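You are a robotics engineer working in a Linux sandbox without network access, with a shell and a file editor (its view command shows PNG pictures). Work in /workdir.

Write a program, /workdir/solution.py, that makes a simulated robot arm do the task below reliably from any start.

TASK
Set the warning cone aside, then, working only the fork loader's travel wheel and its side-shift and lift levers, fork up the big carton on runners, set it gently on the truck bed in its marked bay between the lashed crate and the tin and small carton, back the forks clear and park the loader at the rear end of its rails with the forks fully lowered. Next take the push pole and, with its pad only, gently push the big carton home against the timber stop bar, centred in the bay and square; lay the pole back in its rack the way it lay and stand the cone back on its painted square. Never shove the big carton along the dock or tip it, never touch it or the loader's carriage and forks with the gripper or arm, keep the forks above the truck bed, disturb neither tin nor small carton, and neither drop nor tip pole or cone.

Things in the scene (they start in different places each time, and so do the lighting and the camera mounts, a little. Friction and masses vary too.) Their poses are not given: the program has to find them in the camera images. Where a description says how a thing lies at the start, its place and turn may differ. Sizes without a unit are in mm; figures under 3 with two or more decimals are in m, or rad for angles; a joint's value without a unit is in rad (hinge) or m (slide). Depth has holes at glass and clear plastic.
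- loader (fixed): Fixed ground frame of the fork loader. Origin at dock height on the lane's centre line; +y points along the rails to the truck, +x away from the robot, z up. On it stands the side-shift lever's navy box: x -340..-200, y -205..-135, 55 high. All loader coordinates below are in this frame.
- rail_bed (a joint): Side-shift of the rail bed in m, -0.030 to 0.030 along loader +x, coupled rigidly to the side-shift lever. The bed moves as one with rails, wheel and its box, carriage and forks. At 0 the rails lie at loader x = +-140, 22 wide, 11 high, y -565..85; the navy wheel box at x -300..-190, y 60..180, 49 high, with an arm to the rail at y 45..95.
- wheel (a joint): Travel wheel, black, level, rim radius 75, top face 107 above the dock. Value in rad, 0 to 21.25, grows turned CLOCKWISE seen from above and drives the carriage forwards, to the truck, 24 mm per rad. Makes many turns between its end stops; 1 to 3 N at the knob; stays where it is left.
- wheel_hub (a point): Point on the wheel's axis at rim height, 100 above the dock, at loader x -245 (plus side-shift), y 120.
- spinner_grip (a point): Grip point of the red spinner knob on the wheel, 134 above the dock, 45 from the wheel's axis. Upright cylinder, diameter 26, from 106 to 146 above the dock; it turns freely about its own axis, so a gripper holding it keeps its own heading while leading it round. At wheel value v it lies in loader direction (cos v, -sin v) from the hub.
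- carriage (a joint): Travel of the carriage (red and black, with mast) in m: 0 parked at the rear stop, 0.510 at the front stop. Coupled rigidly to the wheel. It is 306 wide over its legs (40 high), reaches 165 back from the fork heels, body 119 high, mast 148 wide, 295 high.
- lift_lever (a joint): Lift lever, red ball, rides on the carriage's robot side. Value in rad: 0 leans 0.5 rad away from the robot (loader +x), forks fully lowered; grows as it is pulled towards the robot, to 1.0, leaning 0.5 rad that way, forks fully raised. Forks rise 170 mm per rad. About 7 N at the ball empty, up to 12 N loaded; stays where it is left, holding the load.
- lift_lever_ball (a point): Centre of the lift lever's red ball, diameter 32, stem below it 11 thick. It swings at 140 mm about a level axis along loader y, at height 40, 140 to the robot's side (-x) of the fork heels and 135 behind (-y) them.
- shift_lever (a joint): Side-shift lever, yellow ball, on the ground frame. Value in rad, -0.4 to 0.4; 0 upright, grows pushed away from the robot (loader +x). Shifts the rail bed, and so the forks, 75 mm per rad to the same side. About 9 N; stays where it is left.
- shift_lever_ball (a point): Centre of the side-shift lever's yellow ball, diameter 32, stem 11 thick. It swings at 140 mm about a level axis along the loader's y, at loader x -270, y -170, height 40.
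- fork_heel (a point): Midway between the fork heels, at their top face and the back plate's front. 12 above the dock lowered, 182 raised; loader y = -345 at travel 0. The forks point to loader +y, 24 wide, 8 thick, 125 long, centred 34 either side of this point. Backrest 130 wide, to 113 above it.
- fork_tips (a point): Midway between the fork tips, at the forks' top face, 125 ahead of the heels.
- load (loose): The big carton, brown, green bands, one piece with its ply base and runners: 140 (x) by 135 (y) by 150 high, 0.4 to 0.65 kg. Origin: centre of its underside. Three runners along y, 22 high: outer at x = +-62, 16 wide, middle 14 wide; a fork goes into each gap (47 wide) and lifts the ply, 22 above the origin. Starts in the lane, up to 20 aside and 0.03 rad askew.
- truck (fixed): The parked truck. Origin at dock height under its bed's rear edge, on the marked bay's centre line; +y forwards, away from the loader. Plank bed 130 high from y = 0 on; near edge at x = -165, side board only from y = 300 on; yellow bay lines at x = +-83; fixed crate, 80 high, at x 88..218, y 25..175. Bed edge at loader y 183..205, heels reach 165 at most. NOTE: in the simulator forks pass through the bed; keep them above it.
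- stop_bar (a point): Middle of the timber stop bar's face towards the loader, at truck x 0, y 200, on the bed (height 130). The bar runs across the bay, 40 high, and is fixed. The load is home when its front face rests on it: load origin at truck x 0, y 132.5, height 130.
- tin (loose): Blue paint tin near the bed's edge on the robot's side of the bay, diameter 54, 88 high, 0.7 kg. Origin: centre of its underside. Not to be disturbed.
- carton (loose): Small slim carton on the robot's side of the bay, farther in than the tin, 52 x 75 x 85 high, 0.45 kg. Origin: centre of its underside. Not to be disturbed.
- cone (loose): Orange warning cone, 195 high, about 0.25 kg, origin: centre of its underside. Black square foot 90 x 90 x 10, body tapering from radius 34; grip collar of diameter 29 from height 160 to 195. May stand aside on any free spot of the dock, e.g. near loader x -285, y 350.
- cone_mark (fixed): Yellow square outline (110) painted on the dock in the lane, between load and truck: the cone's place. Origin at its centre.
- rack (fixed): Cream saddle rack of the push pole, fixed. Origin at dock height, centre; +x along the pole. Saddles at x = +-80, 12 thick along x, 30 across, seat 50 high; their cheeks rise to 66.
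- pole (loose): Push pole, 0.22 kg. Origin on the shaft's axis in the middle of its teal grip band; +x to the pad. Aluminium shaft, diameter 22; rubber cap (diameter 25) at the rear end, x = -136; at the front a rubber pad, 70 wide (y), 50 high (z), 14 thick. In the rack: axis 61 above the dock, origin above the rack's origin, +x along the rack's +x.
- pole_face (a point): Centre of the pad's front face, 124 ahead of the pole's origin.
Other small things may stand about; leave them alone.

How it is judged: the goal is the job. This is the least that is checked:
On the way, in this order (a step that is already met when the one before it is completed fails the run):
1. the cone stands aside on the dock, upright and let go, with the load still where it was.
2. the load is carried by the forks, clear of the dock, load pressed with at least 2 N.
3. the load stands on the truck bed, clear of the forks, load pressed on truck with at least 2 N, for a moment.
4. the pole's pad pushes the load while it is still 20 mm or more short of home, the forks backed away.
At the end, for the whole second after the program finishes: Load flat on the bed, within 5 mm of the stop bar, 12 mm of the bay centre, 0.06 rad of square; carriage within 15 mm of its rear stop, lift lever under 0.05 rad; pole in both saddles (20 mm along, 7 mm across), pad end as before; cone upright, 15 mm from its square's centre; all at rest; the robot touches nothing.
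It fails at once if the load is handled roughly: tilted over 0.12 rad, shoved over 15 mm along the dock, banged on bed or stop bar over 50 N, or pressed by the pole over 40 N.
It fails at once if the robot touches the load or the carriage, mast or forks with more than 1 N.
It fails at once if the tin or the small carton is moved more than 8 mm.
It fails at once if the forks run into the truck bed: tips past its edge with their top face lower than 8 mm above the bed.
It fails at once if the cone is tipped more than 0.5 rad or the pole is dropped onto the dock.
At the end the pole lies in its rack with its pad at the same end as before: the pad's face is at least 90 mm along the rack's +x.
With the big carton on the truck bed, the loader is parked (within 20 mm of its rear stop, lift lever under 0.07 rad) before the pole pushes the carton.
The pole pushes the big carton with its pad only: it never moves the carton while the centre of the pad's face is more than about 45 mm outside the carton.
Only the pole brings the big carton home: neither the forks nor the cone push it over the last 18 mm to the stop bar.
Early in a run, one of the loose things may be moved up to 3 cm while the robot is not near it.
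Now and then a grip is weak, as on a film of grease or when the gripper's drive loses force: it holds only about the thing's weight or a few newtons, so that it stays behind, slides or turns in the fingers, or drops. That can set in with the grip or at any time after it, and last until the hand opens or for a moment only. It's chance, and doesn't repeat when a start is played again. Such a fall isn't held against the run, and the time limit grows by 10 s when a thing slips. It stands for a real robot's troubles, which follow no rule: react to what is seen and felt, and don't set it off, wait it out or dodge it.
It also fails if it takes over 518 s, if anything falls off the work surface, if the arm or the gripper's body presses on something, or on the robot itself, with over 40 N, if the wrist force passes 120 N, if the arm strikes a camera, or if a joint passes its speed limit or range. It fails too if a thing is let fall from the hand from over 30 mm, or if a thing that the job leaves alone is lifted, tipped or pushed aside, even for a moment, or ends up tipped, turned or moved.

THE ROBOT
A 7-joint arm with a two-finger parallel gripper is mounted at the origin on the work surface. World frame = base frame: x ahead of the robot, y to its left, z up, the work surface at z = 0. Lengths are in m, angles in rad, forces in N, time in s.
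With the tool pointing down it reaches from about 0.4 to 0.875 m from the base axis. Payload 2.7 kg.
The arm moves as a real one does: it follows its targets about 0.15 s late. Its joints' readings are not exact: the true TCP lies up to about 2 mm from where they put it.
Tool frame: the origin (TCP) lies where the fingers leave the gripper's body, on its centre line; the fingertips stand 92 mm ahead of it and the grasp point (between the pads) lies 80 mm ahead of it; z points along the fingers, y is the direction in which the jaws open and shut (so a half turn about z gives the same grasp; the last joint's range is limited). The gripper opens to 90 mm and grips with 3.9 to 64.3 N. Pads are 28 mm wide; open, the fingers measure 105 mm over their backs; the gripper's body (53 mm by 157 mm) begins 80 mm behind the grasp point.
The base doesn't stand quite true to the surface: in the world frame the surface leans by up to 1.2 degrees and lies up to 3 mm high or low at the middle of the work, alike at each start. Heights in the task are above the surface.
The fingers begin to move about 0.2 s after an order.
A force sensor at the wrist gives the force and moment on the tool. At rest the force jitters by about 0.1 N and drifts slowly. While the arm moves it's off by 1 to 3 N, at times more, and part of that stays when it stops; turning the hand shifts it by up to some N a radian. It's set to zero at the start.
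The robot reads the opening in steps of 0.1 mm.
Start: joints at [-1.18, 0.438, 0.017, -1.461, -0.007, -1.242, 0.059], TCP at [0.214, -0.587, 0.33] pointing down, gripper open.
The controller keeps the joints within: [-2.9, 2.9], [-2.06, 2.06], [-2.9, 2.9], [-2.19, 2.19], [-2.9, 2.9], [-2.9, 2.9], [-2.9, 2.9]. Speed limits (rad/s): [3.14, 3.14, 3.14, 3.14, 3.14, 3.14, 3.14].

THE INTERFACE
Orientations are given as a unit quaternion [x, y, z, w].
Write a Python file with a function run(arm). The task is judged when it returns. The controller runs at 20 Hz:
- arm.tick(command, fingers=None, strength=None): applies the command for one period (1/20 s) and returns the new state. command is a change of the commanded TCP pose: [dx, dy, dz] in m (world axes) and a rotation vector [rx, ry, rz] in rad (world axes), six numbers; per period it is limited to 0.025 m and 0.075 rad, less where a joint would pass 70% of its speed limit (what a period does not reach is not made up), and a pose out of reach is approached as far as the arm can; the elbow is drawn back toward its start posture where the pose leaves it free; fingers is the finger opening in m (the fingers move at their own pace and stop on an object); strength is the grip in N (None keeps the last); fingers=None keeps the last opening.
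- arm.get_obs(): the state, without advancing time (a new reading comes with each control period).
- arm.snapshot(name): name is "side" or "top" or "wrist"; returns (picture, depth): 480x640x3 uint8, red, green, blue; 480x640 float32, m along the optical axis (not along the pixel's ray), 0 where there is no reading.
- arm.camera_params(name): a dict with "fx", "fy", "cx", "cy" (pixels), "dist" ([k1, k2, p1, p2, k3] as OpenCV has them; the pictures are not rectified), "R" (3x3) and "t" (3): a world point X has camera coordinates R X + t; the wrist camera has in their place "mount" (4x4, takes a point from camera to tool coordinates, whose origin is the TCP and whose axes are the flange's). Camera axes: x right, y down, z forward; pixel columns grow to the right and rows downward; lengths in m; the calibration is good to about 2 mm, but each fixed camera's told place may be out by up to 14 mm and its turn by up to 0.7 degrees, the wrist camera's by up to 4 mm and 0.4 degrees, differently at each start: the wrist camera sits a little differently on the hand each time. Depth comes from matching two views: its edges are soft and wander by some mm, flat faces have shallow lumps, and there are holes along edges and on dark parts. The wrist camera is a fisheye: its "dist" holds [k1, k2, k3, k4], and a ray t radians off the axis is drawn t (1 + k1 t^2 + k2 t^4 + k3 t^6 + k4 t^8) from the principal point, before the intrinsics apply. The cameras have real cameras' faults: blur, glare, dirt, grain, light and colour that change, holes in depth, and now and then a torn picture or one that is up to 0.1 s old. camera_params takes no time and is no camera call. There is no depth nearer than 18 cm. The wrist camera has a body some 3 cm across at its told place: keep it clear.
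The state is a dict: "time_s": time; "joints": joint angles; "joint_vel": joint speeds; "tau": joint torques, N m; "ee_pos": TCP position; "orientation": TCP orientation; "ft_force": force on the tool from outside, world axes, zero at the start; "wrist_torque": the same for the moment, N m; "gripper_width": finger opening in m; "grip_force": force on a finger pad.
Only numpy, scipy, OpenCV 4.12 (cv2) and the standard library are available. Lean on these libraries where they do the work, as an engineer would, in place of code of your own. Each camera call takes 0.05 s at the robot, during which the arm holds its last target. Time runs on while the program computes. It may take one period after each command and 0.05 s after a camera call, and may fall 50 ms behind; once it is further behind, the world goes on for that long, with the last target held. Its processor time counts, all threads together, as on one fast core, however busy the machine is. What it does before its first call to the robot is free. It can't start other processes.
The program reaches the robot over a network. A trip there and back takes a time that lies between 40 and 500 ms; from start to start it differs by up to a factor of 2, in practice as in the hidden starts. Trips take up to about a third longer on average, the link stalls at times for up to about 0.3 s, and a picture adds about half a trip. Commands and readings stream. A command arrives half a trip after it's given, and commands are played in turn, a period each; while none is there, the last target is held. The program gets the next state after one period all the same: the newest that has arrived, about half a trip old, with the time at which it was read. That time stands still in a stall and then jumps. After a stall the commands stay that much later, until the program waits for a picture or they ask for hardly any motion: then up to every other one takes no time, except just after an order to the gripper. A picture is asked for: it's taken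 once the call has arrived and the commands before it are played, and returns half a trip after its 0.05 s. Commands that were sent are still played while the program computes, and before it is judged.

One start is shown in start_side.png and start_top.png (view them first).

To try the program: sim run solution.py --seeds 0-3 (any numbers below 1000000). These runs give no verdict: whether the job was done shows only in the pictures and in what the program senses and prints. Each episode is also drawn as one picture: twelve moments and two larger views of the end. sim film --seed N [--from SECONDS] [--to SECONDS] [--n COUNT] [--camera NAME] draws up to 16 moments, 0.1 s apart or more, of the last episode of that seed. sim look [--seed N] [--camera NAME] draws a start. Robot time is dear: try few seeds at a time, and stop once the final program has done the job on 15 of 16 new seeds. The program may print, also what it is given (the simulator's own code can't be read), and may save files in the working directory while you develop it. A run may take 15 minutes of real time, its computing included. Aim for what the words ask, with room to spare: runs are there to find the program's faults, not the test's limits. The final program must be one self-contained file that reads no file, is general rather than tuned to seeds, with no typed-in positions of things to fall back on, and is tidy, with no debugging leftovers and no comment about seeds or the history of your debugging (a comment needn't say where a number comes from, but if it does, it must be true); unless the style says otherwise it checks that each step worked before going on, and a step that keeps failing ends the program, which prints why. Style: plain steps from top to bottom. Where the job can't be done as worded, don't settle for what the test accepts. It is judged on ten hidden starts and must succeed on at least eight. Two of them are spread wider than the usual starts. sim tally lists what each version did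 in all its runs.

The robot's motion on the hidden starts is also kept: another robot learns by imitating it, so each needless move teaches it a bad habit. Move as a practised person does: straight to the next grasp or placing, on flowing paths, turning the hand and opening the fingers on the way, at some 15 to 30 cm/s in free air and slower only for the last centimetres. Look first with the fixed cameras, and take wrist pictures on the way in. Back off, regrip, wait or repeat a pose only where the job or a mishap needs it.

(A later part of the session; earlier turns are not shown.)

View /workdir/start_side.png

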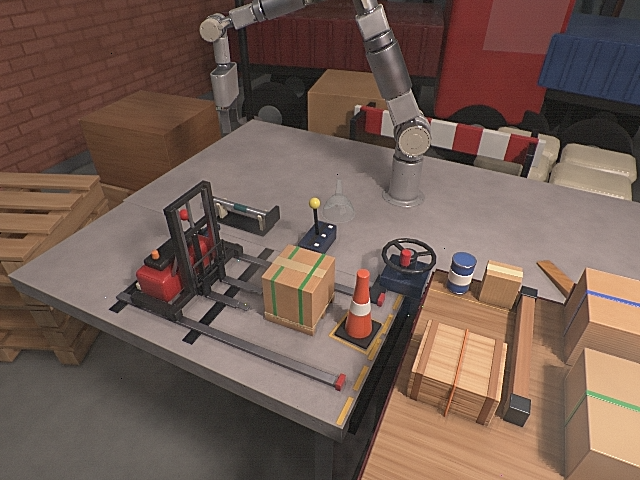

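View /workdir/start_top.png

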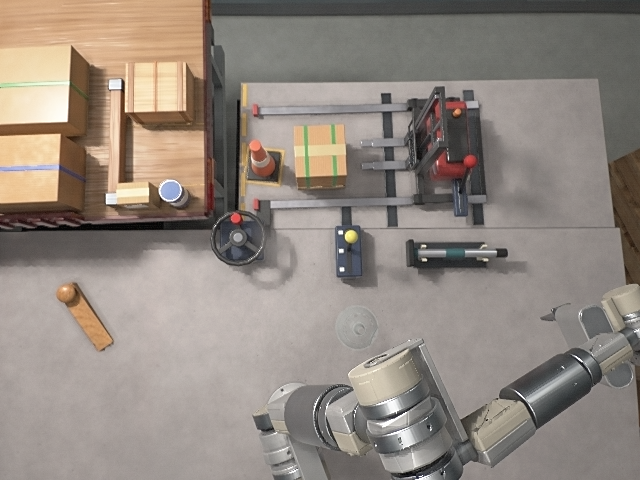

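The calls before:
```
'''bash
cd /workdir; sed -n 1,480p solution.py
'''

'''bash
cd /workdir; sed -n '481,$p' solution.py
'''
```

```text
"""Load a carton onto the truck with the fork loader, then push it home with the pole.

Lengths are in mm. Things are found by fitting their shapes to depth pictures, and are kept
in the loader's frame, which is found anew in every picture. A thing's pose is
(x, y, z, yaw, pitch, roll): turns about z, then its own x, then its own y. The hand's pose
has the same form, in a level frame at the robot's base: it is that of the grasp point, and
with all angles zero the fingers point down, the jaws shut along x and the camera is at +y.
"""
from contextlib import suppress

import cv2
import numpy as np
from scipy import ndimage
from scipy.optimize import least_squares
from scipy.spatial.transform import Rotation

cv2.setNumThreads(1)

PERIOD = 0.05
FAST, NEAR, SLOW = 270.0, 130.0, 50.0       # mm/s
TURN_RATE = 1.1                             # rad/s
OPEN = 64.0
HOVER = 250.0                               # the fingers clear cone, tin and levers
TRIES = 4

SHIFT, WHEEL, LIFT = 0, 1, 2
CONTROL_NAMES = ("side-shift lever", "travel wheel", "lift lever")
CONTROL_RANGES = ((-0.4, 0.4), (0.0, 21.25), (0.0, 1.0))
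SHIFT_RATE, TRAVEL_RATE, LIFT_RATE = 75.0, 24.0, 170.0      # mm/rad
HEEL_Y, FRONT_Y, FORK_TOP = -345.0, 162.0, 12.0             # heels parked, at the truck, lowered
BED = 130.0
LOAD_HALF, RUNNERS, HOME_Y = 67.5, 22.0, 132.5
HEEL_GAP = 12.0                             # left between the fork heels and the carton
COLLAR = 175.0                              # height at which the cone is gripped
CONE_LIFT = 172.0                           # its foot then clears the big carton and the wheel
BALL, KNOB, COLLAR_WIDTH, SHAFT = 32.0, 26.0, 29.0, 22.0
PUSH_HEIGHT = BED + 50
PAD_FACE, POLE_IN_RACK = 124.0, 61.0


class Failure(Exception):
    """A step of the job did not work out."""


def require(condition, reason):
    if not condition:
        raise Failure(reason)


# ---------------------------------------------------------------- poses

def pose(x=0.0, y=0.0, z=0.0, yaw=0.0, pitch=0.0, roll=0.0):
    return np.array([x, y, z, yaw, pitch, roll], float)


def turn_of(frame):
    return Rotation.from_euler("ZXY", frame[3:6])


def into(frame, points):
    return (points - frame[:3]) @ turn_of(frame).as_matrix()


def out_of(frame, points):
    return turn_of(frame).apply(points) + frame[:3]


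def compose(level_frame, local):
    return np.r_[out_of(level_frame, local[:3]), level_frame[3] + local[3], local[4:6]]


def relative(level_frame, other):
    return np.r_[into(level_frame, other[:3]), other[3] - level_frame[3], other[4:6]]


def at_height(place, z):
    return np.r_[place[:2], z, place[3:]]


# ---------------------------------------------------------------- shapes, as signed distances

def span(v, low, high):
    return np.abs(v - (low + high) / 2) - (high - low) / 2


def solid(*sides):
    sides = np.array(sides)
    return np.sqrt((np.maximum(sides, 0) ** 2).sum(0)) + np.minimum(sides.max(0), 0)


def union(*parts):
    return np.min(parts, axis=0)


def handle(control, joints, value=None):
    """Grip point of a control in the loader's frame, at its present or at another value."""
    a = joints[control] if value is None else value
    bed = SHIFT_RATE * joints[SHIFT]
    if control == SHIFT:
        return np.array([-270 + 140 * np.sin(a), -170, 40 + 140 * np.cos(a)])
    if control == WHEEL:
        return np.array([bed - 245 + 45 * np.cos(a), 120 - 45 * np.sin(a), 134])
    heel = HEEL_Y + TRAVEL_RATE * joints[WHEEL]
    return np.array([bed - 140 + 140 * np.sin(0.5 - a), heel - 135, 40 + 140 * np.cos(0.5 - a)])


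def handle_shape(control, offsets):
    x, y, z = offsets.T
    if control == WHEEL:
        return solid(np.hypot(x, y) - 13, span(z, -16, 12))
    return np.sqrt(x * x + y * y + z * z) - 16


def handle_votes(control, spots, points):
    """How many of the points would lie on a control's handle, for each spot it might be at."""
    points = points[np.all((points > np.min(spots, 0) - 20) & (points < np.max(spots, 0) + 20), axis=1)]
    return [np.exp(-(handle_shape(control, points - spot) / 4) ** 2).sum() for spot in spots]


def mast_shape(x, y, z):
    """The mast, with x and y counted from the fork heels."""
    return union(solid(span(np.abs(x), 50, 74), span(y, -46, -23), z - 295),
                 solid(np.abs(x) - 74, span(y, -46, -35), span(z, 280, 295)))


def loader_shape(points, joints):
    ground_x, y, z = points.T
    x = ground_x - SHIFT_RATE * joints[SHIFT]
    ahead = y - HEEL_Y - TRAVEL_RATE * joints[WHEEL]
    return union(solid(span(ground_x, -340, -200), span(y, -205, -135), z - 55),
                 solid(span(np.abs(x), 129, 151), span(y, -565, 85), z - 11),
                 solid(span(x, -300, -190), span(y, 60, 180), z - 49),
                 np.hypot(np.hypot(x + 245, y - 120) - 67, z - 100) - 7,
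                 solid(span(np.abs(x), 127, 153), span(ahead, -160, -11), z - 40),
                 mast_shape(x, ahead, z),
                 *(handle_shape(c, points - handle(c, joints)) for c in (SHIFT, WHEEL, LIFT)))


def truck_shape(points):
    x, y, z = points.T
    return union(solid(-165 - x, -5 - y, span(z, 95, BED)),
                 solid(span(x, 88, 218), span(y, 25, 175), span(z, BED, BED + 80)),
                 solid(span(x, -150, 195), span(y, 200, 230), span(z, BED, BED + 40)))


def load_shape(points):
    """The big carton, which is a little narrower than its ply base."""
    x, y, z = points.T
    return solid(np.abs(x) - 68.5, np.abs(y) - LOAD_HALF, span(z, RUNNERS, 150))


def cone_shape(points):
    """The cone, with its foot taken as round."""
    radius, z = np.hypot(points[:, 0], points[:, 1]), points[:, 2]
    return union(solid(radius - np.interp(z, (10, 160), (34, 14.5)), span(z, 10, 195)),
                 solid(radius - 48, span(z, 0, 10)))


def pole_shape(points):
    """The pole, with its pad towards +y, as the hand holds it."""
    x, y, z = points.T
    return union(solid(np.hypot(x, z) - 11.5, span(y, -136, 110)),
                 solid(np.abs(x) - 35, span(y, 110, PAD_FACE), np.abs(z) - 25))


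def fit(distance, guess, leeway, points, gates=(16, 7)):
    """Parameters near `guess` that bring a shape onto the points; those of no leeway stay."""
    free = np.flatnonzero(leeway)

    def values(steps):
        result = guess.copy()
        result[free] += steps * leeway[free]
        return result

    steps = np.zeros(len(free))
    points = points[np.abs(distance(guess, points)) < 1.5 * gates[0]]
    for gate in gates:
        near = points[np.abs(distance(values(steps), points)) < gate]
        near = near[::len(near) // 2500 + 1]
        steps = least_squares(lambda s: np.r_[distance(values(s), near), 3 * s], steps,
                              loss="soft_l1", f_scale=gate / 5, ftol=1e-4, max_nfev=12).x
    return values(steps)


def locate(shape, guess, leeway, points, gates=(16, 7)):
    """A thing's pose, and how many of the points lie on it."""
    found = fit(lambda q, p: shape(into(q, p)), guess, leeway, points, gates)
    return found, np.count_nonzero(np.abs(shape(into(found, points))) < 4)


# ---------------------------------------------------------------- pictures

CELL = 5.0
MAP_CORNER, MAP_SIZE = np.array([-700.0, -900.0]), (380, 360)


def patch(xs, ys, z, nx, ny):
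    return np.array([(x, y, z) for x in np.linspace(*xs, nx) for y in np.linspace(*ys, ny)])


def ring(x, y, z, radius, count):
    angles = np.linspace(0, 2 * np.pi, count, endpoint=False)
    return np.c_[x + radius * np.cos(angles), y + radius * np.sin(angles), np.full(count, z)]


# Points on the upper faces of each thing and on the ground round it, to search height maps by.
LOADER_TOP = np.vstack([ring(-245, 120, 105, 67, 30), patch((-305, -235), (-195, -145), 55, 5, 4),
                        patch((-140, 140), (-320, 40), 13, 2, 15)])
TRUCK_TOP = np.vstack([patch((98, 208), (35, 165), 210, 5, 5), patch((-80, 180), (208, 222), 170, 8, 2),
                       patch((-70, 70), (10, 185), BED, 4, 4), patch((-150, 230), (10, 10), BED, 8, 1)])
LOAD_TOP = patch((-63, 63), (-61, 61), 150, 7, 7)
COLLAR_TOP = np.vstack([ring(0, 0, 0, 9, 8), ring(0, 0, 0, 3, 4)])
POLE_TOP = np.vstack([patch((-3, 3), (-128, 100), 71, 2, 14), patch((-28, 28), (114, 119), 83, 7, 2),
                      patch((-45, 45), (-120, 80), 3, 2, 6)])


def map_cells(points):
    return tuple(np.clip(np.round((points[:, :2] - MAP_CORNER) / CELL), 0, np.subtract(MAP_SIZE, 1)).astype(int).T)


def height_map(points):
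    """Highest point in each cell of the plan; very low where nothing is seen."""
    heights = np.full(MAP_SIZE, -1000.0)
    np.maximum.at(heights, map_cells(points), points[:, 2])
    return heights


def search(name, heights, top, yaws):
    """Pose at which most of a thing's top points lie on the height map."""
    layers = {z: (np.abs(heights - z - 1) < 7).astype(np.uint8) for z in set(top[:, 2])}
    best, most = None, 0
    for yaw in yaws:
        cells = np.round(out_of(pose(yaw=yaw), top)[:, :2] / CELL).astype(int)
        votes = sum(np.roll(layers[z], -cell, (0, 1)) for cell, z in zip(cells, top[:, 2]))
        _, count, _, (column, row) = cv2.minMaxLoc(cv2.blur(votes.astype(np.float32), (3, 3)))
        if count > most:
            best, most = pose(*(MAP_CORNER + CELL * np.array([row, column])), yaw=yaw), count
    require(most > 0.35 * len(top), f"cannot find the {name}")
    return best


def middle_of_run(values, length):
    """Middle of the stretch of that length which the values fill best."""
    counts, edges = np.histogram(values, np.arange(-150, 151, 3))
    filled = np.minimum(counts, np.median(counts[counts > 0]))
    middle = edges[np.argmax(ndimage.uniform_filter1d(filled, round(length / 3)))] + 1.5
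    return np.percentile(values[np.abs(values - middle) < length / 2 + 5], (2, 98)).mean()


class Camera:
    def __init__(self, arm, name):
        self.arm, self.name, self.told = arm, name, arm.camera_params(name)
        told = self.told
        matrix = np.array([[told["fx"], 0, told["cx"]], [0, told["fy"], told["cy"]], [0, 0, 1]])
        pixels = np.stack(np.meshgrid(np.arange(640.0), np.arange(480.0)), -1).reshape(-1, 1, 2)
        lens = cv2.fisheye if name == "wrist" else cv2
        rays = lens.undistortPoints(pixels, matrix, np.asarray(told["dist"], float)).reshape(-1, 2)
        self.rays = np.c_[rays, np.ones(len(rays))]

    def capture(self):
        """Colours and world points of the pixels over the work, and the camera's place."""
        picture, depth = self.arm.snapshot(self.name)
        if self.name == "wrist":
            state, mount = self.arm.get_obs(), np.asarray(self.told["mount"])
            tool = Rotation.from_quat(state["orientation"]).as_matrix()
            axes, eye = tool @ mount[:3, :3], tool @ mount[:3, 3] + state["ee_pos"]
        else:
            axes = np.transpose(self.told["R"])
            eye = -axes @ self.told["t"]
        depth = depth.ravel()
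        points = 1000 * ((self.rays * depth[:, None]) @ axes.T + eye)
        x, y, z = points.T
        keep = (depth > 0) & (x > 100) & (x < 1100) & (np.abs(y) < 800) & (z > -50) & (z < 400)
        return picture.reshape(-1, 3)[keep], points[keep], 1000 * eye


def dock_plane(points):
    """Normal of the dock, and a point on it."""
    points = points[::13]
    points = points[points[:, 2] < 45]
    require(len(points) > 200, "cannot see the dock")
    terms = np.c_[points[:, :2], np.ones(len(points))]
    flat = np.ones(len(points), bool)
    for gate in (15, 8, 5, 4, 4):
        slope = np.linalg.lstsq(terms[flat], points[flat, 2], rcond=None)[0]
        flat = np.abs(terms @ slope - points[:, 2]) < gate
    normal = np.r_[-slope[:2], 1]
    return normal / np.linalg.norm(normal), points[flat].mean(0)


def upright(normal):
    return Rotation.align_vectors([[0, 0, 1]], [normal])[0]


class View:
    """The coloured points of a picture, in the loader's frame."""

    def __init__(self, colours, points):
        self.colours, self.points = colours, points

    def __add__(self, other):
        return View(np.vstack([self.colours, other.colours]), np.vstack([self.points, other.points]))

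    def around(self, place, radius, above=7):
        points = self.points[self.points[:, 2] > above]
        return points[np.hypot(*(points[:, :2] - place[:2]).T) < radius]

    def load(self, guess):
        """The big carton: its middle from its top face, then its side faces' place and turn."""
        local = into(guess, self.around(guess, 150, above=guess[2] + 95))
        top = local[np.abs(local[:, 2] - 150) < 8]
        require(len(top) > 400, "the big carton is not where it should be")
        guess = compose(guess, pose(middle_of_run(top[:, 0], 140), middle_of_run(top[:, 1], 135), np.median(top[:, 2]) - 150))
        points = self.around(guess, 110, above=guess[2] + 30)
        points = points[np.abs(into(guess, points)[:, 1]) < LOAD_HALF - 5]
        found, count = locate(load_shape, guess, pose(5, 0, 5, 0.03), points, gates=(10, 6))
        require(count > 800, "the big carton is not where it should be")
        return found

    def load_in_bay(self, truck):
        """The big carton, standing anywhere along the bay."""
        x, y, z = into(truck, self.around(truck, 230, above=BED + 142)).T
        along = y[(np.abs(x) < 60) & (z < BED + 158) & (span(y, -40, 205) < 0)]
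        require(len(along) > 200, "the big carton is not in the bay")
        return self.load(compose(truck, pose(0, 90 + middle_of_run(along - 90, 135), BED)))

    def heel_y(self, fork_x):
        """Where along the lane the fork heels are, from the mast."""
        x, y, z = (self.points[span(self.points[:, 2], 130, 290) < 0][::3] - (fork_x, 0, 0)).T
        x, y, z = (v[np.abs(x) < 85] for v in (x, y, z))
        places = np.arange(HEEL_Y - 10, FRONT_Y + 14, 2.0)
        distances = np.array([mast_shape(x, y - place, z) for place in places])
        behind = np.array([np.count_nonzero(span(y - place, -70, -54) < 0) for place in places])
        return places[np.argmax(np.exp(-(distances / 4) ** 2).sum(1) - behind)]

    def truck(self, guess):
        points = self.around(compose(guess, pose(30, 100)), 260, above=95)
        return locate(truck_shape, guess, pose(5, 5, 0, 0.03), points[np.abs(points[:, 2] - BED) > 6])[0]

    def cone(self, near, radius=90):
        """The cone, standing on the dock or on a rail, from its collar."""
        points = self.around(near, radius, above=150)
        top = points[span(points[:, 2], 186, 214) < 0]
        guess = search("cone", height_map(top * (1, 1, 0)), COLLAR_TOP, [0])
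        found, count = locate(cone_shape, guess, pose(10, 10, 10), points)
        require(count > 60, "cannot find the cone")
        return found

    def pole(self, guess):
        found, count = locate(pole_shape, guess, pose(10, 10, 10, 0.1, 0.1, 0.1), self.around(guess, 190, above=12),
                              gates=(24, 12, 6))
        require(count > 1200, "the pole is not where it should be")
        return found

    def hold(self, hand, load):
        """The pole's pose in the hand, in which it may have slid and turned."""
        points = self.around(hand, 270, above=20)
        points = into(hand, points[into(load, points)[:, 1] < -LOAD_HALF - 3])
        x, y, z = points.T
        points = points[(np.abs(x) < 42) & ((np.abs(y) > 40) | (z < -20))]
        points = points[::len(points) // 1200 + 1]
        holds = [np.r_[out_of(pose(pitch=pitch), [0, slide, 0]), 0, pitch, 0]
                 for pitch in np.arange(-1.5, 1.51, 0.1) for slide in np.arange(-90, 121, 10)]
        guess = max(holds, key=lambda hold: np.exp(-(pole_shape(into(hold, points)) / 5) ** 2).sum())
        return locate(pole_shape, guess, pose(3, 5, 3, 0, 0.1), points, gates=(10, 6))[0]

    def rack(self, pole):
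        """Where the pole belongs, from the saddles under it."""
        points = self.around(pole, 150, above=14)
        local = into(pole, points)
        cheeks = local[(span(np.abs(local[:, 0]), 15, 24) < 0) & (local[:, 2] > -20) & (pole_shape(local) > 4), 1]
        offsets = np.arange(-35.0, 36.0)
        votes = [np.exp(-((np.abs(cheeks - offset) - 80) / 6) ** 2).sum() for offset in offsets]
        require(max(votes) > 10, "cannot find the pole's rack")
        return compose(pose(*pole[:2], POLE_IN_RACK, pole[3]), pose(y=offsets[np.argmax(votes)]))

    def mark(self, near):
        """Centre of the yellow square near a place, and how well it shows."""
        size, cell = 130, 2.0
        cells = np.round((self.points[:, :2] - near[:2]) / cell + size / 2).astype(int)
        ground = np.all((cells >= 0) & (cells < size), axis=1) & (np.abs(self.points[:, 2]) < 7)
        red, green, blue = self.colours[ground].T.astype(float)
        total, count = np.zeros((2, size, size), np.float32)
        yellow = (np.minimum(red, green) - blue) / (red + green + blue + 30)
        np.add.at(total, tuple(cells[ground].T), yellow - np.median(yellow))
        np.add.at(count, tuple(cells[ground].T), 1)
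        plan = cv2.GaussianBlur(total, (0, 0), 1) / (cv2.GaussianBlur(count, (0, 0), 1) + 0.02)
        plan = np.sqrt(np.maximum(plan, 0.005))
        x, y = np.mgrid[-40:41, -40:41] * cell
        best = (0.0, near)
        for yaw in np.arange(-np.pi / 4, np.pi / 4, 0.05):
            c, s = np.cos(yaw), np.sin(yaw)
            off = np.maximum(np.abs(c * x + s * y), np.abs(c * y - s * x)) - 53
            ridge = ((1 - (off / 4) ** 2) * np.exp(-(off / 4) ** 2 / 2)).astype(np.float32)
            _, score, _, (column, row) = cv2.minMaxLoc(cv2.matchTemplate(plan, ridge, cv2.TM_CCOEFF_NORMED))
            if score > best[0]:
                best = (score, pose(*(near[:2] + cell * (np.array([row, column]) + 40 - size / 2)), yaw=yaw))
        return best


class Scene:
    """What is known of the loader and of the things round it."""

    def __init__(self, arm):
        self.cameras = {name: Camera(arm, name) for name in ("top", "side", "wrist")}
        shots = {name: camera.capture() for name, camera in self.cameras.items()}
        self.level = upright(sum(dock_plane(points)[0] for _, points, _ in shots.values()))
        self.frames = {}                # the loader's pose, as each camera has it
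        self.touch_offset = pose()      # from where the wrist camera sees things to where they are felt
        self.joints = np.zeros(3)
        view = self.find_loader("side", shots["side"], SHIFT, WHEEL, LIFT) + self.find_loader("top", shots["top"])
        self.frames["wrist"] = (self.frames["top"] + self.frames["side"]) / 2
        self.heights = height_map(view.points)
        self.truck = view.truck(search("truck", self.heights, TRUCK_TOP, np.arange(-0.2, 0.21, 0.04)))
        self.load = view.load(search("big carton", self.heights, LOAD_TOP, [0]))
        self.cone = view.cone((self.load + self.truck) / 2, 150)
        self.mark, self.mark_score = self.cone, 0.0
        self.pole = at_height(search("pole", self.heights, POLE_TOP, np.arange(-1.2, 1.21, 0.08)), POLE_IN_RACK)

    def levelled(self, shot):
        """A shot's points in the robot's level frame, turned about the camera to lay the dock flat."""
        _, points, eye = shot
        normal, spot = dock_plane(points)
        turn = (upright(self.level.apply(normal)) * self.level).as_matrix()
        origin = self.level.apply(eye) - turn @ eye
        return points @ turn.T + origin, (turn @ spot + origin)[2]

    def find_loader(self, name, shot, *controls):
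        points, floor = self.levelled(shot)
        bed = search("loader", height_map(points - (0, 0, floor)), LOADER_TOP, np.arange(-0.24, 0.25, 0.03))
        if SHIFT in controls:
            values = np.linspace(*CONTROL_RANGES[SHIFT], 30)
            spots = [handle(SHIFT, self.joints, a) - (SHIFT_RATE * a, 0, 0) for a in values]
            self.joints[SHIFT] = values[np.argmax(handle_votes(SHIFT, spots, into(at_height(bed, floor), points)))]
        self.frames[name] = compose(bed, pose(-self.fork_x))
        return self.look(name, *controls, shot=shot)

    def look(self, name, *controls, shot=None):
        """Take a picture and read the given controls' values from it.

        The loader's pose is fitted in every wrist picture, and in a fixed camera's first `shot`.
        """
        leeway = np.r_[pose(6, 6, 0, 0.01) if shot or name == "wrist" else pose(), 0, 0, 0]
        shot = shot or self.cameras[name].capture()
        points, floor = self.levelled(shot)
        frame = at_height(self.frames[name], floor)
        raised = points[points[:, 2] > floor + 7]
        local = into(frame, raised)
        near = (span(local[:, 0], -380, 210) < 0) & (span(local[:, 1], -590, 220) < 0)
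        for control in controls:
            leeway[6 + control] = 0.1
            if name == "wrist":
                self.find_handle(control, local[near])
        found = np.r_[frame, self.joints]
        if leeway.any():
            found = fit(lambda q, p: loader_shape(into(q, p), q[6:]), found, leeway, raised[near])
        self.frames[name], self.joints = found[:6], found[6:]
        return View(shot[0], into(found, points))

    def find_handle(self, control, points):
        """Set a control's value to that at which its handle is seen, if it is."""
        low, high = CONTROL_RANGES[control]
        values = np.linspace(max(low, self.joints[control] - np.pi), min(high, self.joints[control] + np.pi), 60)
        votes = handle_votes(control, [handle(control, self.joints, a) for a in values], points)
        if max(votes) > 100:
            self.joints[control] = values[np.argmax(votes)]

    def find_load(self, view, guess):
        """Update the big carton's pose from a view or, if that is spoilt, from fresh ones."""
        try:
            self.load = view.load(guess)
        except Failure:
            self.load = (self.look("side") + self.look("top")).load(guess)

    def find_mark(self, view):
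        """Update the cone's square, if this view shows it better than those before."""
        score, mark = view.mark(self.mark)
        if score > self.mark_score:
            self.mark_score, self.mark = score, mark
```

```text
    def find_fallen(self, name, view, shape, rest_poses, others):
        """Pose of a long thing that fell, from what else than the known things lies on the dock.

        `rest_poses` are its poses when it lies along y, centred on the origin.
        """
        points = view.around(pose(-150, -200), 480, above=15)
        x, y, z = points.T
        carriage = (span(x - self.fork_x, -205, 165) < 0) & (span(y - self.heel_y, -175, 12) < 0)
        wheel = (np.hypot(x - self.fork_x + 245, y - 120) < 88) & (z < 118)
        truck = (into(self.truck, points)[:, :2] > (-180, -15)).all(axis=1)
        points = points[(z < 150) & ~carriage & ~wheel & ~truck]
        known = union(loader_shape(points, self.joints), load_shape(into(self.load, points)),
                      *(other_shape(into(place, points)) for other_shape, place in others))
        points = points[known > 9]
        plan = ndimage.binary_opening(ndimage.binary_closing(height_map(points) > 0), np.ones((3, 3)))
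        blobs, count = ndimage.label(ndimage.binary_dilation(plan, iterations=4))
        require(count > 0, f"cannot find the {name}")
        labels = blobs[map_cells(points)]
        points = points[labels == 1 + np.argmax(np.bincount(blobs[plan])[1:])]
        along = np.linalg.eigh(np.cov(points[:, :2].T))[1][:, 1]
        ends = np.percentile((points[:, :2] - points[:, :2].mean(0)) @ along, (1, 99))
        centre = points[:, :2].mean(0) + ends.mean() * along
        fits = []
        for yaw in (np.arctan2(-along[0], along[1]), np.arctan2(along[0], -along[1])):
            for rest in rest_poses:
                guess = compose(pose(*centre, np.median(points[:, 2]) - 12, yaw), rest)
                fits.append(locate(shape, guess, pose(20, 20, 20, 0.2, 0.2, 0.2 * (shape is pole_shape)), points, (40, 16, 6)))
        found, count = max(fits, key=lambda result: result[1])
        print("   fallen", name, found, count, len(points), [c for _, c in fits])
        require(count > 0.4 * len(points), f"cannot make out how the {name} lies")
        return found

    def hand(self, place):
        """The hand's pose for a pose in the loader's frame."""
        return compose(self.frames["wrist"] + self.touch_offset, place)

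    def place(self, hand):
        """The pose in the loader's frame for a pose of the hand."""
        return relative(self.frames["wrist"] + self.touch_offset, hand)

    @property
    def fork_x(self):
        return SHIFT_RATE * self.joints[SHIFT]

    @property
    def heel_y(self):
        return HEEL_Y + TRAVEL_RATE * self.joints[WHEEL]

    @property
    def fork_top(self):
        return FORK_TOP + LIFT_RATE * self.joints[LIFT]


# ---------------------------------------------------------------- the robot

def flowing(knots, durations, blend=0.45):
    """One sample a period along straight legs, with corners, start and stop rounded off."""
    times = np.r_[0, np.cumsum(np.maximum(durations, 1e-6))]
    window = np.hanning(round(blend / PERIOD) + 2)[1:-1]
    ticks = np.arange(2 - len(window), np.ceil(times[-1] / PERIOD) + len(window)) * PERIOD
    return np.transpose([np.convolve(np.interp(ticks, times, column), window / window.sum(), "valid")
                         for column in np.transpose(knots)])


def lean_needed(hand):
    """How far the hand must lean outwards to keep the wrist far enough from the shoulder."""
    x, y, z = out_of(hand, [0, 0, 380])
    return max(0, np.sqrt(max(0, 450 ** 2 - (z - 326) ** 2)) - np.hypot(x, y)) / 380


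def within_reach(hand):
    """A grasp on the dock, pitched just enough that the jaws can stay level."""
    for pitch in sorted(np.arange(-0.7, 0.71, 0.05), key=abs):
        if lean_needed(hand + pose(pitch=pitch)) < 0.04:
            return hand + pose(pitch=pitch)
    raise Failure("what fell lies out of reach")


class Robot:
    def __init__(self, arm, level):
        self.arm, self.level = arm, level
        self.way_out = []       # legs that lead clear of the last thing let go
        self.view = None        # the wrist picture, if the hand has not moved since
        self.touched = None     # the middle of the gripped thing when a finger first met it
        self.last_held = None   # where the gripped thing was last felt in the fingers
        self.delay = 0.5        # from an order to the first reading that shows it, in s
        self.idle_force = self.force    # the sensor's reading just before the last grip
        self.adopt_reading()

    @property
    def width(self):
        return 1000 * self.arm.get_obs()["gripper_width"]

    @property
    def squeeze(self):
        return self.arm.get_obs()["grip_force"]

    @property
    def force(self):
        return self.level.apply(self.arm.get_obs()["ft_force"])

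    @property
    def position(self):
        state = self.arm.get_obs()
        return self.level.apply(1000 * state["ee_pos"] + Rotation.from_quat(state["orientation"]).apply([0, 0, 80]))

    DOWN = Rotation.from_euler("ZX", [np.pi / 2, np.pi])

    def adopt_reading(self):
        state = self.arm.get_obs()
        self.tcp, self.turn = 1000 * state["ee_pos"], Rotation.from_quat(state["orientation"])
        self.pose = np.r_[self.position, (self.level * self.turn * self.DOWN.inv()).as_euler("ZXY")]

    def step(self, target, width=None, strength=None):
        """One period towards a pose. Close to the base the hand leans, to spare the elbow's range."""
        radius = np.hypot(*target[:2])
        leaning = Rotation.from_rotvec(lean_needed(target) / radius * np.array([-target[1], target[0], 0]))
        turn = self.level.inv() * leaning * turn_of(target) * self.DOWN
        tcp = self.level.inv().apply(target[:3]) - turn.apply([0, 0, 80])
        command = np.r_[(tcp - self.tcp) / 1000, (turn * self.turn.inv()).as_rotvec()]
        self.arm.tick(command, fingers=None if width is None else width / 1000, strength=strength)
        self.pose, self.tcp, self.turn, self.view = target, tcp, turn, None

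    def wait(self, periods):
        for _ in range(periods):
            self.step(self.pose)

    def follow(self, path, until=None, give=0.0):
        """Run along a path, yielding `give` mm a period to each newton of upward force.

        False if `until` came true first; the hand has then braked on the path.
        """
        rise = pose()
        for i, target in enumerate(path):
            rise[2] += give * (self.force - self.idle_force)[2]
            self.step(target + rise)
            if until and until():
                for late in (0.7, 1.1, 1.25):
                    self.step(rise + [np.interp(i + late, np.arange(len(path)), c) for c in np.transpose(path)])
                return False
        return True

    def move(self, *legs, until=None):
        """Flow through the legs, each a pose and the speed towards it."""
        legs, self.way_out = [*self.way_out, *legs], []
        knots = np.array([self.pose] + [target for target, _ in legs])
        durations = [max(np.linalg.norm(d[:3]) / speed, np.linalg.norm(d[3:]) / TURN_RATE)
                     for d, (_, speed) in zip(np.diff(knots, axis=0), legs)]
        return self.follow(flowing(knots, durations), until)

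    def carry(self, thickness, *legs):
        """Move with a thing in the fingers; false as soon as it is lost."""
        def lost():
            if self.holds(thickness):
                self.last_held = self.position
            return not self.holds(thickness)

        return not lost() and self.move(*legs, until=lost)

    def landing(self, end, overlap):
        """The last legs of setting down a thing that reaches `overlap` above the fingertips.

        One is slow: had the thing dropped, the news must arrive before the fingers bear down on it.
        """
        return [(end + pose(z=overlap + 3), 0.6 * FAST), (end + pose(z=overlap - 12), 15 / self.delay), (end, 40)]

    def settle(self, until=None):
        """Wait until the readings show that the hand has come to rest; false if `until` came true first."""
        times, places = [], []
        for _ in range(40):
            self.wait(1)
            if until and until():
                return False
            times.append(self.arm.get_obs()["time_s"])
            places.append(self.position)
            recent = np.array(places)[np.array(times) > times[-1] - 0.22]
            if times[-1] - times[0] > self.delay and len(recent) > 2 and np.ptp(recent, axis=0).max() < 0.5:
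                break
        return True

    def reach(self, grasp):
        self.move((grasp + pose(z=40), 0.7 * FAST), (grasp + pose(z=10), NEAR), (grasp, SLOW))

    def grip(self, thickness, strength):
        """Shut the fingers, gently at the last; true if they firmly hold something of that thickness."""
        asked, opening = self.arm.get_obs()["time_s"], self.width
        jaws = turn_of(self.pose).apply([1, 0, 0])
        widths = np.r_[np.arange(OPEN - 6, thickness + 12, -6), np.arange(thickness + 12, thickness - 2, -3), np.zeros(32)]
        self.touched, self.last_held = None, self.pose[:3]
        for i, width in enumerate(widths):
            self.step(self.pose, width if i == 0 or width != widths[i - 1] else None, strength)
            push = (self.force - self.idle_force) @ jaws
            if self.width > opening - 1:
                self.delay = np.clip(self.arm.get_obs()["time_s"] - asked, 0.3, 1.0)
            if self.width > thickness + 18:
                self.idle_force = self.force
            elif self.touched is None and (abs(push) > 2 or self.width < thickness or self.squeeze > 2):
                self.touched = self.position + jaws * np.sign(push) * max(0, self.width - thickness + 1) / 2
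            if self.width < 5 or self.holds(thickness) and self.squeeze > 0.8 * strength:
                break
        return self.holds(thickness) and self.squeeze > 0.5 * strength

    def holds(self, thickness):
        return -3.5 < self.width - thickness < 2.5

    def release(self, *way_out, meanwhile=None):
        """Open the fingers, and return what `meanwhile` does. The next move starts with `way_out`."""
        self.step(self.pose, OPEN)
        self.wait(4)
        result = meanwhile() if meanwhile else None
        for _ in range(50):
            if self.width > 38 and self.squeeze < 1:
                break
            self.wait(1)
        self.way_out = list(way_out)
        return result


def look_from(robot, scene, place, *controls):
    """Take a wrist picture from a pose in the loader's frame, unless that was the last thing done."""
    hand = scene.hand(place)
    if robot.view is None or np.linalg.norm((hand - robot.pose)[:3]) > 25:
        robot.move((hand, FAST))
        robot.wait(5)
        robot.view = scene.look("wrist", *controls)
        if np.linalg.norm(robot.position - robot.pose[:3]) > 8:
            robot.settle()
            robot.adopt_reading()
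            robot.view = scene.look("wrist", *controls)
    return robot.view


# ---------------------------------------------------------------- working the loader

def viewpoint(scene, control):
    """Where the hand looks at a control from, on its way in; it is clear of the mast."""
    x, y, _ = handle(control, scene.joints)
    return pose(scene.fork_x - 235, 15, HOVER) if control == WHEEL else pose(min(x, scene.fork_x - 150), y - 15, HOVER)


def swing_lever(robot, scene, lever, target, rate):
    """Lead the gripped ball along its arc. The arm yields, so it aims ahead and goes by its readings."""
    start = scene.joints[lever]

    def ball(value):
        return scene.hand(pose(*handle(lever, scene.joints, value)))

    def lost():
        return not robot.holds(BALL)

    offset = pose(*(robot.touched - ball(start)[:3]))
    pivot = -270 if lever == SHIFT else scene.fork_x - 140
    lead, tolerance = (0.08, 0.02) if target in CONTROL_RANGES[lever] else (0.052, 0.02) if lever == SHIFT else (0.04, 0.012)
    direction = np.sign(target - start)
    sent, aim = start, target + direction * lead
    for _ in range(TRIES):
        values = flowing([[sent], [aim]], [abs(aim - sent) / rate], blend=0.35)[:, 0]
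        if not (robot.follow([ball(v) + offset for v in values], until=lost) and robot.settle(until=lost)):
            return False
        lean = np.arcsin((scene.place(pose(*robot.position) - offset)[0] - pivot) / 140)
        scene.joints[lever] = lean if lever == SHIFT else 0.5 - lean
        short = direction * (target - scene.joints[lever])
        print("   lever", lever, target, scene.joints[lever], offset[:3])
        if short < tolerance:
            return True
        sent, aim = aim, aim + direction * short
    return False


def crank_wheel(robot, scene, target, rate):
    """Lead the gripped knob round. The circle it makes the hand run tells where the hub really is."""
    start = scene.joints[WHEEL]
    if abs(np.cos(start)) > 0.9:        # the jaws then cannot have turned the wheel as they shut
        scene.touch_offset[0] += robot.touched[0] - scene.hand(pose(*handle(WHEEL, scene.joints)))[0]
    hub = scene.hand(pose(scene.fork_x - 245, 120))
    track, gripped = [robot.position], [True]

    def lost():
        track.append(robot.position)
        gripped.append(robot.width > KNOB - 3 and robot.squeeze > 0.5)
        return abs(robot.width - KNOB) > 8

    values = flowing([[start], [target]], [abs(target - start) / rate], blend=0.6)[:, 0]
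    path = [at_height(scene.hand(pose(*handle(WHEEL, scene.joints, v))), robot.pose[2]) for v in values]
    held = robot.follow(path, until=lost, give=0.002) and robot.settle(until=lost)
    x, y, _ = into(hub, np.array(track)).T
    scene.joints[WHEEL] = np.unwrap(np.r_[start, np.arctan2(-y, x)])[1:][gripped][-1]
    if held and abs(target - start) > 4.5:
        circle = least_squares(lambda c: np.hypot(x - c[0], y - c[1]) - c[2], [0, 0, 45])
        print("   circle", circle.x, circle.fun.std(), target, scene.joints[WHEEL])
        if circle.fun.std() < 0.6:
            scene.touch_offset[:2] += circle.x[:2]
    return held


def work_control(robot, scene, control, target, rate):
    """Bring a control to a value, at `rate` rad/s. Returns the side camera's view of the outcome."""
    for _ in range(TRIES):
        look_from(robot, scene, viewpoint(scene, control), control)
        robot.reach(scene.hand(pose(*handle(control, scene.joints))) + pose(z=1.5))
        if control == WHEEL:
            done = robot.grip(KNOB, 8) and crank_wheel(robot, scene, target, rate)
        else:
            done = robot.grip(BALL, 13) and swing_lever(robot, scene, control, target, rate)
        way_out = [(robot.pose + pose(z=45), NEAR)]
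        if control == WHEEL or control == LIFT and scene.joints[LIFT] < 0.5:
            way_out.append((scene.hand(viewpoint(scene, control)), FAST))
        if done:
            return robot.release(*way_out, meanwhile=lambda: scene.look("side", SHIFT))
        print(f"Lost hold of the {CONTROL_NAMES[control]}; taking it again.")
        robot.release(*way_out)
    raise Failure(f"cannot work the {CONTROL_NAMES[control]}")
< truncated lines 313-332 >
..., scene, heel_y):
    """Drive the fork heels to a place along the lane, and check on the mast that they got there."""
    for _ in range(TRIES):
        view = work_control(robot, scene, WHEEL, (heel_y - HEEL_Y) / TRAVEL_RATE, 2.6)
        seen = view.heel_y(scene.fork_x)
        print("   heel", heel_y, scene.heel_y, seen)
        if abs(seen - scene.heel_y) > 10:
            scene.joints[WHEEL] = (seen - HEEL_Y) / TRAVEL_RATE
        if abs(scene.heel_y - heel_y) < 7:
            return view
    raise Failure("cannot drive the loader to its place")


def fork_up_load(robot, scene):
    drive_to(robot, scene, scene.load[1] - LOAD_HALF - HEEL_GAP)
    for _ in range(TRIES):
        view = work_control(robot, scene, LIFT, 1.0, 0.6)
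        scene.find_load(view, at_height(scene.load, scene.fork_top - RUNNERS))
        print("   load", scene.load[:4], "on forks", scene.load[0] - scene.fork_x, scene.load[1] - LOAD_HALF - scene.heel_y)
        if scene.load[2] > BED + 18:
            return
    raise Failure("cannot raise the big carton above the truck bed")


def carry_load_to_bay(robot, scene):
    bay = out_of(scene.truck, [0, 55, 0])
    for tolerance in (2, 5, 5, 8):
        aside = bay[0] - scene.load[0]
        print("   load", scene.load[:4], aside)
        if abs(aside) < tolerance:
            break
        scene.find_load(side_shift(robot, scene, aside), scene.load + pose(aside))
    else:
        raise Failure("cannot line the big carton up with the bay")
    arrived = scene.load + pose(y=FRONT_Y - scene.heel_y)
    scene.find_load(drive_to(robot, scene, FRONT_Y), arrived)
    print("   load on truck", relative(scene.truck, scene.load)[:4])
    require(relative(scene.truck, scene.load)[1] > 18, "the big carton is not far enough over the truck bed")


def set_load_down(robot, scene):
    """Lower the forks to midway between the bed and the carton's ply."""
    height = BED + 15.5
    for _ in range(TRIES):
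        view = work_control(robot, scene, LIFT, (height - FORK_TOP) / LIFT_RATE, 0.22)
        scene.find_load(view, at_height(scene.load, BED))
        look_from(robot, scene, viewpoint(scene, WHEEL), WHEEL, LIFT)
        print("   load on truck", relative(scene.truck, scene.load)[:4], "forks", scene.fork_top)
        if abs(scene.load[2] - BED) < 3 and abs(scene.fork_top - height) < 4.5:
            return
    raise Failure("cannot set the big carton down with the forks free under it")


def park_loader(robot, scene):
    stood = scene.load
    view = drive_to(robot, scene, HEEL_Y + 1.5)
    scene.find_load(view, stood)
    print("   load on truck", relative(scene.truck, scene.load)[:4])
    require(stood[1] - scene.load[1] < 15, "the big carton came back with the forks")
    scene.find_mark(view)
    scene.find_mark(work_control(robot, scene, LIFT, 0.0, 0.8))


# ---------------------------------------------------------------- the cone

def free_spot(scene):
    """The roomiest spot of bare dock beside the lane, between the side-shift lever and the wheel."""
    taken = ndimage.binary_opening(np.abs(ndimage.median_filter(scene.heights, 3)) > 14)
    room = CELL * ndimage.distance_transform_edt(~taken)
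    spots = patch((-290, -290), (-70, -20), 0, 1, 11)
    rooms = room[map_cells(spots)]
    print("   room", rooms.max(), spots[np.argmax(rooms)])
    require(rooms.max() > 65, "there is no free spot for the cone")
    return pose(*spots[np.argmax(rooms)])


def way_past_load(scene, goal):
    """Places and foot height for carrying the cone low between carton and wheel, or else over them."""
    corner = out_of(scene.load, [-70, LOAD_HALF, 0])[:2]
    foot, rim_and_cone = 64, 106
    slack = np.linalg.norm(corner - (scene.fork_x - 245, 120)) - foot - rim_and_cone
    print("   slack", slack)
    if slack < 36:
        return [goal[:2]], CONE_LIFT
    radius = foot + min(28, 0.6 * slack)
    return [corner + radius * np.array([np.cos(a), np.sin(a)]) for a in np.radians([90, 115, 140])], 64


def over_cone(place):
    return pose(place[0], place[1] - 20, HOVER + 10)


def look_all_round(robot, scene, place):
    """Every camera's view, with the hand up above a place where something fell."""
    robot.way_out.append((at_height(robot.pose, max(robot.pose[2], HOVER)), FAST))
    return look_from(robot, scene, pose(place[0], place[1] - 50, HOVER + 70)) + scene.look("side") + scene.look("top")


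def right_cone(robot, scene, lying):
    """Stand a fallen cone up: lifted by the collar in a light grip, it swings onto its foot."""
    collar = out_of(lying, [0, 0, COLLAR + 7])
    spot = compose(pose(*lying[:2], yaw=lying[3]), pose(y=-45))
    yaw = (lying[3] + 2.3) % np.pi - 2.3
    grasp = within_reach(scene.hand(pose(*collar[:2], max(collar[2], 20), yaw)))
    end = scene.hand(pose(*spot[:2], COLLAR + 8, yaw))
    robot.way_out = [(at_height(grasp, HOVER), FAST)]
    robot.reach(grasp)
    if robot.grip(COLLAR_WIDTH + 1.5, 4):
        arc = [at_height(end + (grasp - end) * np.cos(a), grasp[2] + (end[2] + 25 - grasp[2]) * np.sin(a))
               for a in np.linspace(0.2, np.pi / 2, 7)]
        robot.carry(COLLAR_WIDTH + 1.5, *[(p, NEAR) for p in arc], (end, 30))
    robot.release((at_height(robot.pose, HOVER - 20), NEAR))
    return spot


def find_cone_again(robot, scene, place):
    """Look for the cone after it slipped near a place, and stand it up if it fell over."""
    def standing(view, radius):
        ball = np.linalg.norm(view.points - handle(SHIFT, scene.joints), axis=1) < 30
        truck = (into(scene.truck, view.points)[:, :2] > (-180, -15)).all(axis=1)
        return View(None, view.points[~ball & ~truck]).cone(place, radius)

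    for _ in range(TRIES):
        with suppress(Failure):
            return standing(look_from(robot, scene, over_cone(place)), 150)
        view = look_all_round(robot, scene, place)
        with suppress(Failure):
            return standing(view, 250)
        lying = scene.find_fallen("cone", view, cone_shape, [pose(0, -97, 10, pitch=-1.73)], [(pole_shape, scene.pole)])
        place = right_cone(robot, scene, lying)
    raise Failure("cannot stand the cone up again")


def move_cone(robot, scene, goal, end, tolerance, via, height, check):
    """Stand the cone at a goal, where the hand's pose is `end`, and see it there in the view `check` gives.

    It is carried by way of the places `via`, with its foot at `height`.
    """
    for _ in range(TRIES):
        scene.cone = look_from(robot, scene, over_cone(scene.cone)).cone(scene.cone)
        grasp = scene.hand(scene.cone + pose(z=COLLAR))
        robot.reach(grasp)
        route = [grasp + pose(z=height), *(scene.hand(pose(*p, COLLAR + height)) for p in via)]
        carried = robot.grip(COLLAR_WIDTH, 15) and robot.carry(
            COLLAR_WIDTH, (grasp + pose(z=35), NEAR), *[(p, 0.6 * FAST) for p in route], *robot.landing(end, 32))
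        robot.release((robot.pose + pose(z=45), NEAR))
        try:
            require(carried, "it slipped from the fingers")
            scene.cone = check().cone(goal)
        except Failure as failure:
            print(f"Looking for the cone: {failure}.")
            scene.cone = find_cone_again(robot, scene, scene.place(pose(*robot.last_held)))
        print("   cone", scene.cone[:3], goal[:2])
        off = np.linalg.norm((scene.cone - goal)[:2])
        if off < tolerance:
            return
        if off < 60:
            via, height = [], 40
        elif np.linalg.norm((scene.hand(scene.cone) - grasp)[:2]) > 30:
            via, height = [goal[:2]], CONE_LIFT
    raise Failure("cannot stand the cone in its place")


def set_cone_aside(robot, scene):
    robot.step(robot.pose, OPEN)
    view = look_from(robot, scene, over_cone(scene.cone))
    print("   truck", scene.truck[:4], view.truck(scene.truck)[:4])
    scene.truck = (scene.truck + view.truck(scene.truck)) / 2
    scene.frames["lane"] = scene.frames["wrist"]
    scene.find_mark(view)
    spot = free_spot(scene)
    via, height = way_past_load(scene, spot)
    move_cone(robot, scene, spot, scene.hand(at_height(spot, COLLAR + 2)), tolerance=20, via=via, height=height,
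              check=lambda: look_from(robot, scene, viewpoint(scene, SHIFT), SHIFT))


def stand_cone_back(robot, scene):
    print("   mark", scene.mark_score, scene.mark)
    require(scene.mark_score > 0.12, "cannot find the cone's square")
    end = compose(scene.frames["lane"] + scene.touch_offset, pose(*scene.mark[:2], COLLAR))
    move_cone(robot, scene, scene.mark, end, tolerance=10, via=[(-110, -25)], height=45,
              check=lambda: look_from(robot, scene, over_cone(scene.mark)))


# ---------------------------------------------------------------- the pole

BALANCED = pose(y=-10)      # the pole's pose in a hand that has just gripped it


def hand_for(pole, hold):
    """The hand's pose that puts the pole at a pose, given the pole's pose in the hand."""
    hand = pose(yaw=pole[3] - hold[3], pitch=np.clip(pole[4] - hold[4], -0.6, 0.6))
    hand[:3] = pole[:3] - turn_of(hand).apply(hold[:3])
    return hand


def over_pole(pole, back=45):
    return compose(pose(*pole[:2], 0, pole[3]), pose(0, -back, 195))


def over_lane(scene):
    """A waypoint from which the pole comes down clear of the mast, the side-shift lever and the cone."""
    return scene.hand(pose(-120, -190, HOVER))


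def check_hold(robot, scene, view, hold):
    """The pole's pose in the hand: as before, unless the view shows that it has slid or turned."""
    seen = view.hold(scene.place(np.r_[robot.position, robot.pose[3:]]), scene.load)
    print("   hold", seen)
    return seen * (0, 1, 1, 0, 1, 0) if abs(seen[1] - hold[1]) > 12 or abs(seen[4] - hold[4]) > 0.08 else hold


def push_load(robot, scene):
    """Bring the gripped pole behind the carton and push. Returns whether it is home, and the hold."""
    start = at_height(compose(scene.load, pose(y=-LOAD_HALF - PAD_FACE)), PUSH_HEIGHT)
    home = compose(scene.truck, pose(0, HOME_Y, BED))
    end = at_height(compose(home, pose(y=-LOAD_HALF - PAD_FACE)), PUSH_HEIGHT)
    hold = BALANCED

    def hand(pole, ahead):
        return hand_for(scene.hand(compose(pole, pose(y=ahead))), hold)

    def pressure():
        return (idle - robot.force) @ turn_of(robot.pose).apply([0, 1, 0])

    if not robot.carry(SHAFT, (robot.pose + pose(z=30), NEAR), (at_height(robot.pose, HOVER - 10), FAST),
                       (over_lane(scene), FAST), (hand(start, -30), FAST)):
        return False, hold
    view = scene.look("side")
    scene.find_mark(scene.look("wrist"))
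    hold = check_hold(robot, scene, view, hold)
    if abs(hold[4]) > 0.15 or abs(hold[1] - BALANCED[1]) > 25 or not robot.holds(SHAFT):
        return False, hold

    idle = robot.force
    legs = [(hand(start, -6), NEAR), (hand(start, 4), 35), (hand(end, -10), 60)]
    for beyond in (6, 11):
        robot.move(*legs, (hand(end, beyond), 18), until=lambda: pressure() > 14 or not robot.holds(SHAFT))
        robot.settle()
        view = scene.look("side")
        scene.load = view.load_in_bay(scene.truck)
        legs, off = [], relative(home, scene.load)
        print("   push", pressure(), off[:4])
        if pressure() > 4.5 or off[1] < -10:
            break
    hold = check_hold(robot, scene, view, hold)
    robot.way_out = [(robot.pose + pose(*out_of(pose(yaw=robot.pose[3]), [0, -40, 0])), NEAR)]
    return off[1] > -7 and pressure() > 4.5, hold


def lay_pole_in_rack(robot, seat, hold, *via):
    """Carry the pole along some legs and down to its seat, a pose in the robot's frame, and let go."""
    hand = hand_for(seat, hold)
    if not robot.carry(SHAFT, *via, (at_height(hand, via[-1][0][2]), FAST), *robot.landing(hand, 23)):
        print("The pole slipped from the fingers; looking for it.")
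    robot.release((robot.pose + pose(z=45), NEAR))


def find_pole_in_rack(robot, scene, rack, seat):
    """Look at the pole in its rack, having fetched it back first if it fell somewhere else."""
    for _ in range(TRIES):
        if np.linalg.norm(robot.last_held[:2] - seat[:2]) < 40:
            with suppress(Failure):
                return look_from(robot, scene, over_pole(rack, back=10)).pole(rack)
        view = look_all_round(robot, scene, scene.place(pose(*robot.last_held)))
        rest_poses = [pose(y=6), pose(y=6, roll=np.pi / 2)]
        pole = scene.hand(scene.find_fallen("pole", view, pole_shape, rest_poses, [(cone_shape, scene.cone)]))
        pole[3] = (pole[3] + 4.9) % (2 * np.pi) - 4.9
        grasp = within_reach(hand_for(pole, BALANCED) + pose(z=2))
        robot.way_out = [(at_height(grasp, HOVER), FAST)]
        robot.reach(grasp)
        robot.grip(SHAFT, 25)
        hold = np.r_[into(grasp, pole[:3]), 0, pole[4] - grasp[4], 0]
        lay_pole_in_rack(robot, seat, hold, (grasp + pose(z=30), NEAR), (at_height(grasp, HOVER), FAST))
    raise Failure("cannot pick the pole up again")


def push_load_home(robot, scene):
    """Push the carton home and lay the pole back. After a slip the pole is gripped anew in its rack."""
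    view = look_from(robot, scene, over_pole(scene.pole), LIFT)
    require(scene.joints[LIFT] < 0.05, "the forks are not fully lowered")
    scene.pole = view.pole(scene.pole)
    rack = view.rack(scene.pole)
    seat = scene.hand(rack)
    print("   pole", scene.pole, "rack", rack)
    is_home = False
    for _ in range(TRIES):
        robot.reach(hand_for(scene.hand(scene.pole), BALANCED))
        if not robot.grip(SHAFT, 25):
            robot.release((robot.pose + pose(z=45), NEAR))
        elif is_home:
            lay_pole_in_rack(robot, seat, BALANCED, (robot.pose + pose(z=40), NEAR))
        else:
            is_home, hold = push_load(robot, scene)
            lay_pole_in_rack(robot, seat, hold, (over_lane(scene), FAST))
        scene.pole = find_pole_in_rack(robot, scene, rack, seat)
        off = relative(rack, scene.pole)
        print("   pole", off)
        if is_home and np.all(np.abs(off[:5]) < (5, 12, 4, 0.04, 0.04)):
            robot.way_out = [(scene.hand(pose(rack[0], -260, HOVER)), FAST)]
            return
    raise Failure("cannot lay the pole in its rack" if is_home else "cannot push the big carton home")


def check_load_is_home(scene):
    off = relative(compose(scene.truck, pose(0, HOME_Y, BED)), scene.load)
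    require(abs(off[0]) < 12 and abs(off[3]) < 0.06, "the big carton is at the stop bar, but not centred and square")


def run(arm):
    try:
        scene = Scene(arm)
        robot = Robot(arm, scene.level)
        set_cone_aside(robot, scene)
        line_forks_up_with_load(robot, scene)
        fork_up_load(robot, scene)
        carry_load_to_bay(robot, scene)
        set_load_down(robot, scene)
        park_loader(robot, scene)
        push_load_home(robot, scene)
        stand_cone_back(robot, scene)
        check_load_is_home(scene)
        print("The job is done.")
    except Failure as failure:
        print(f"Stopped: {failure}.")
```

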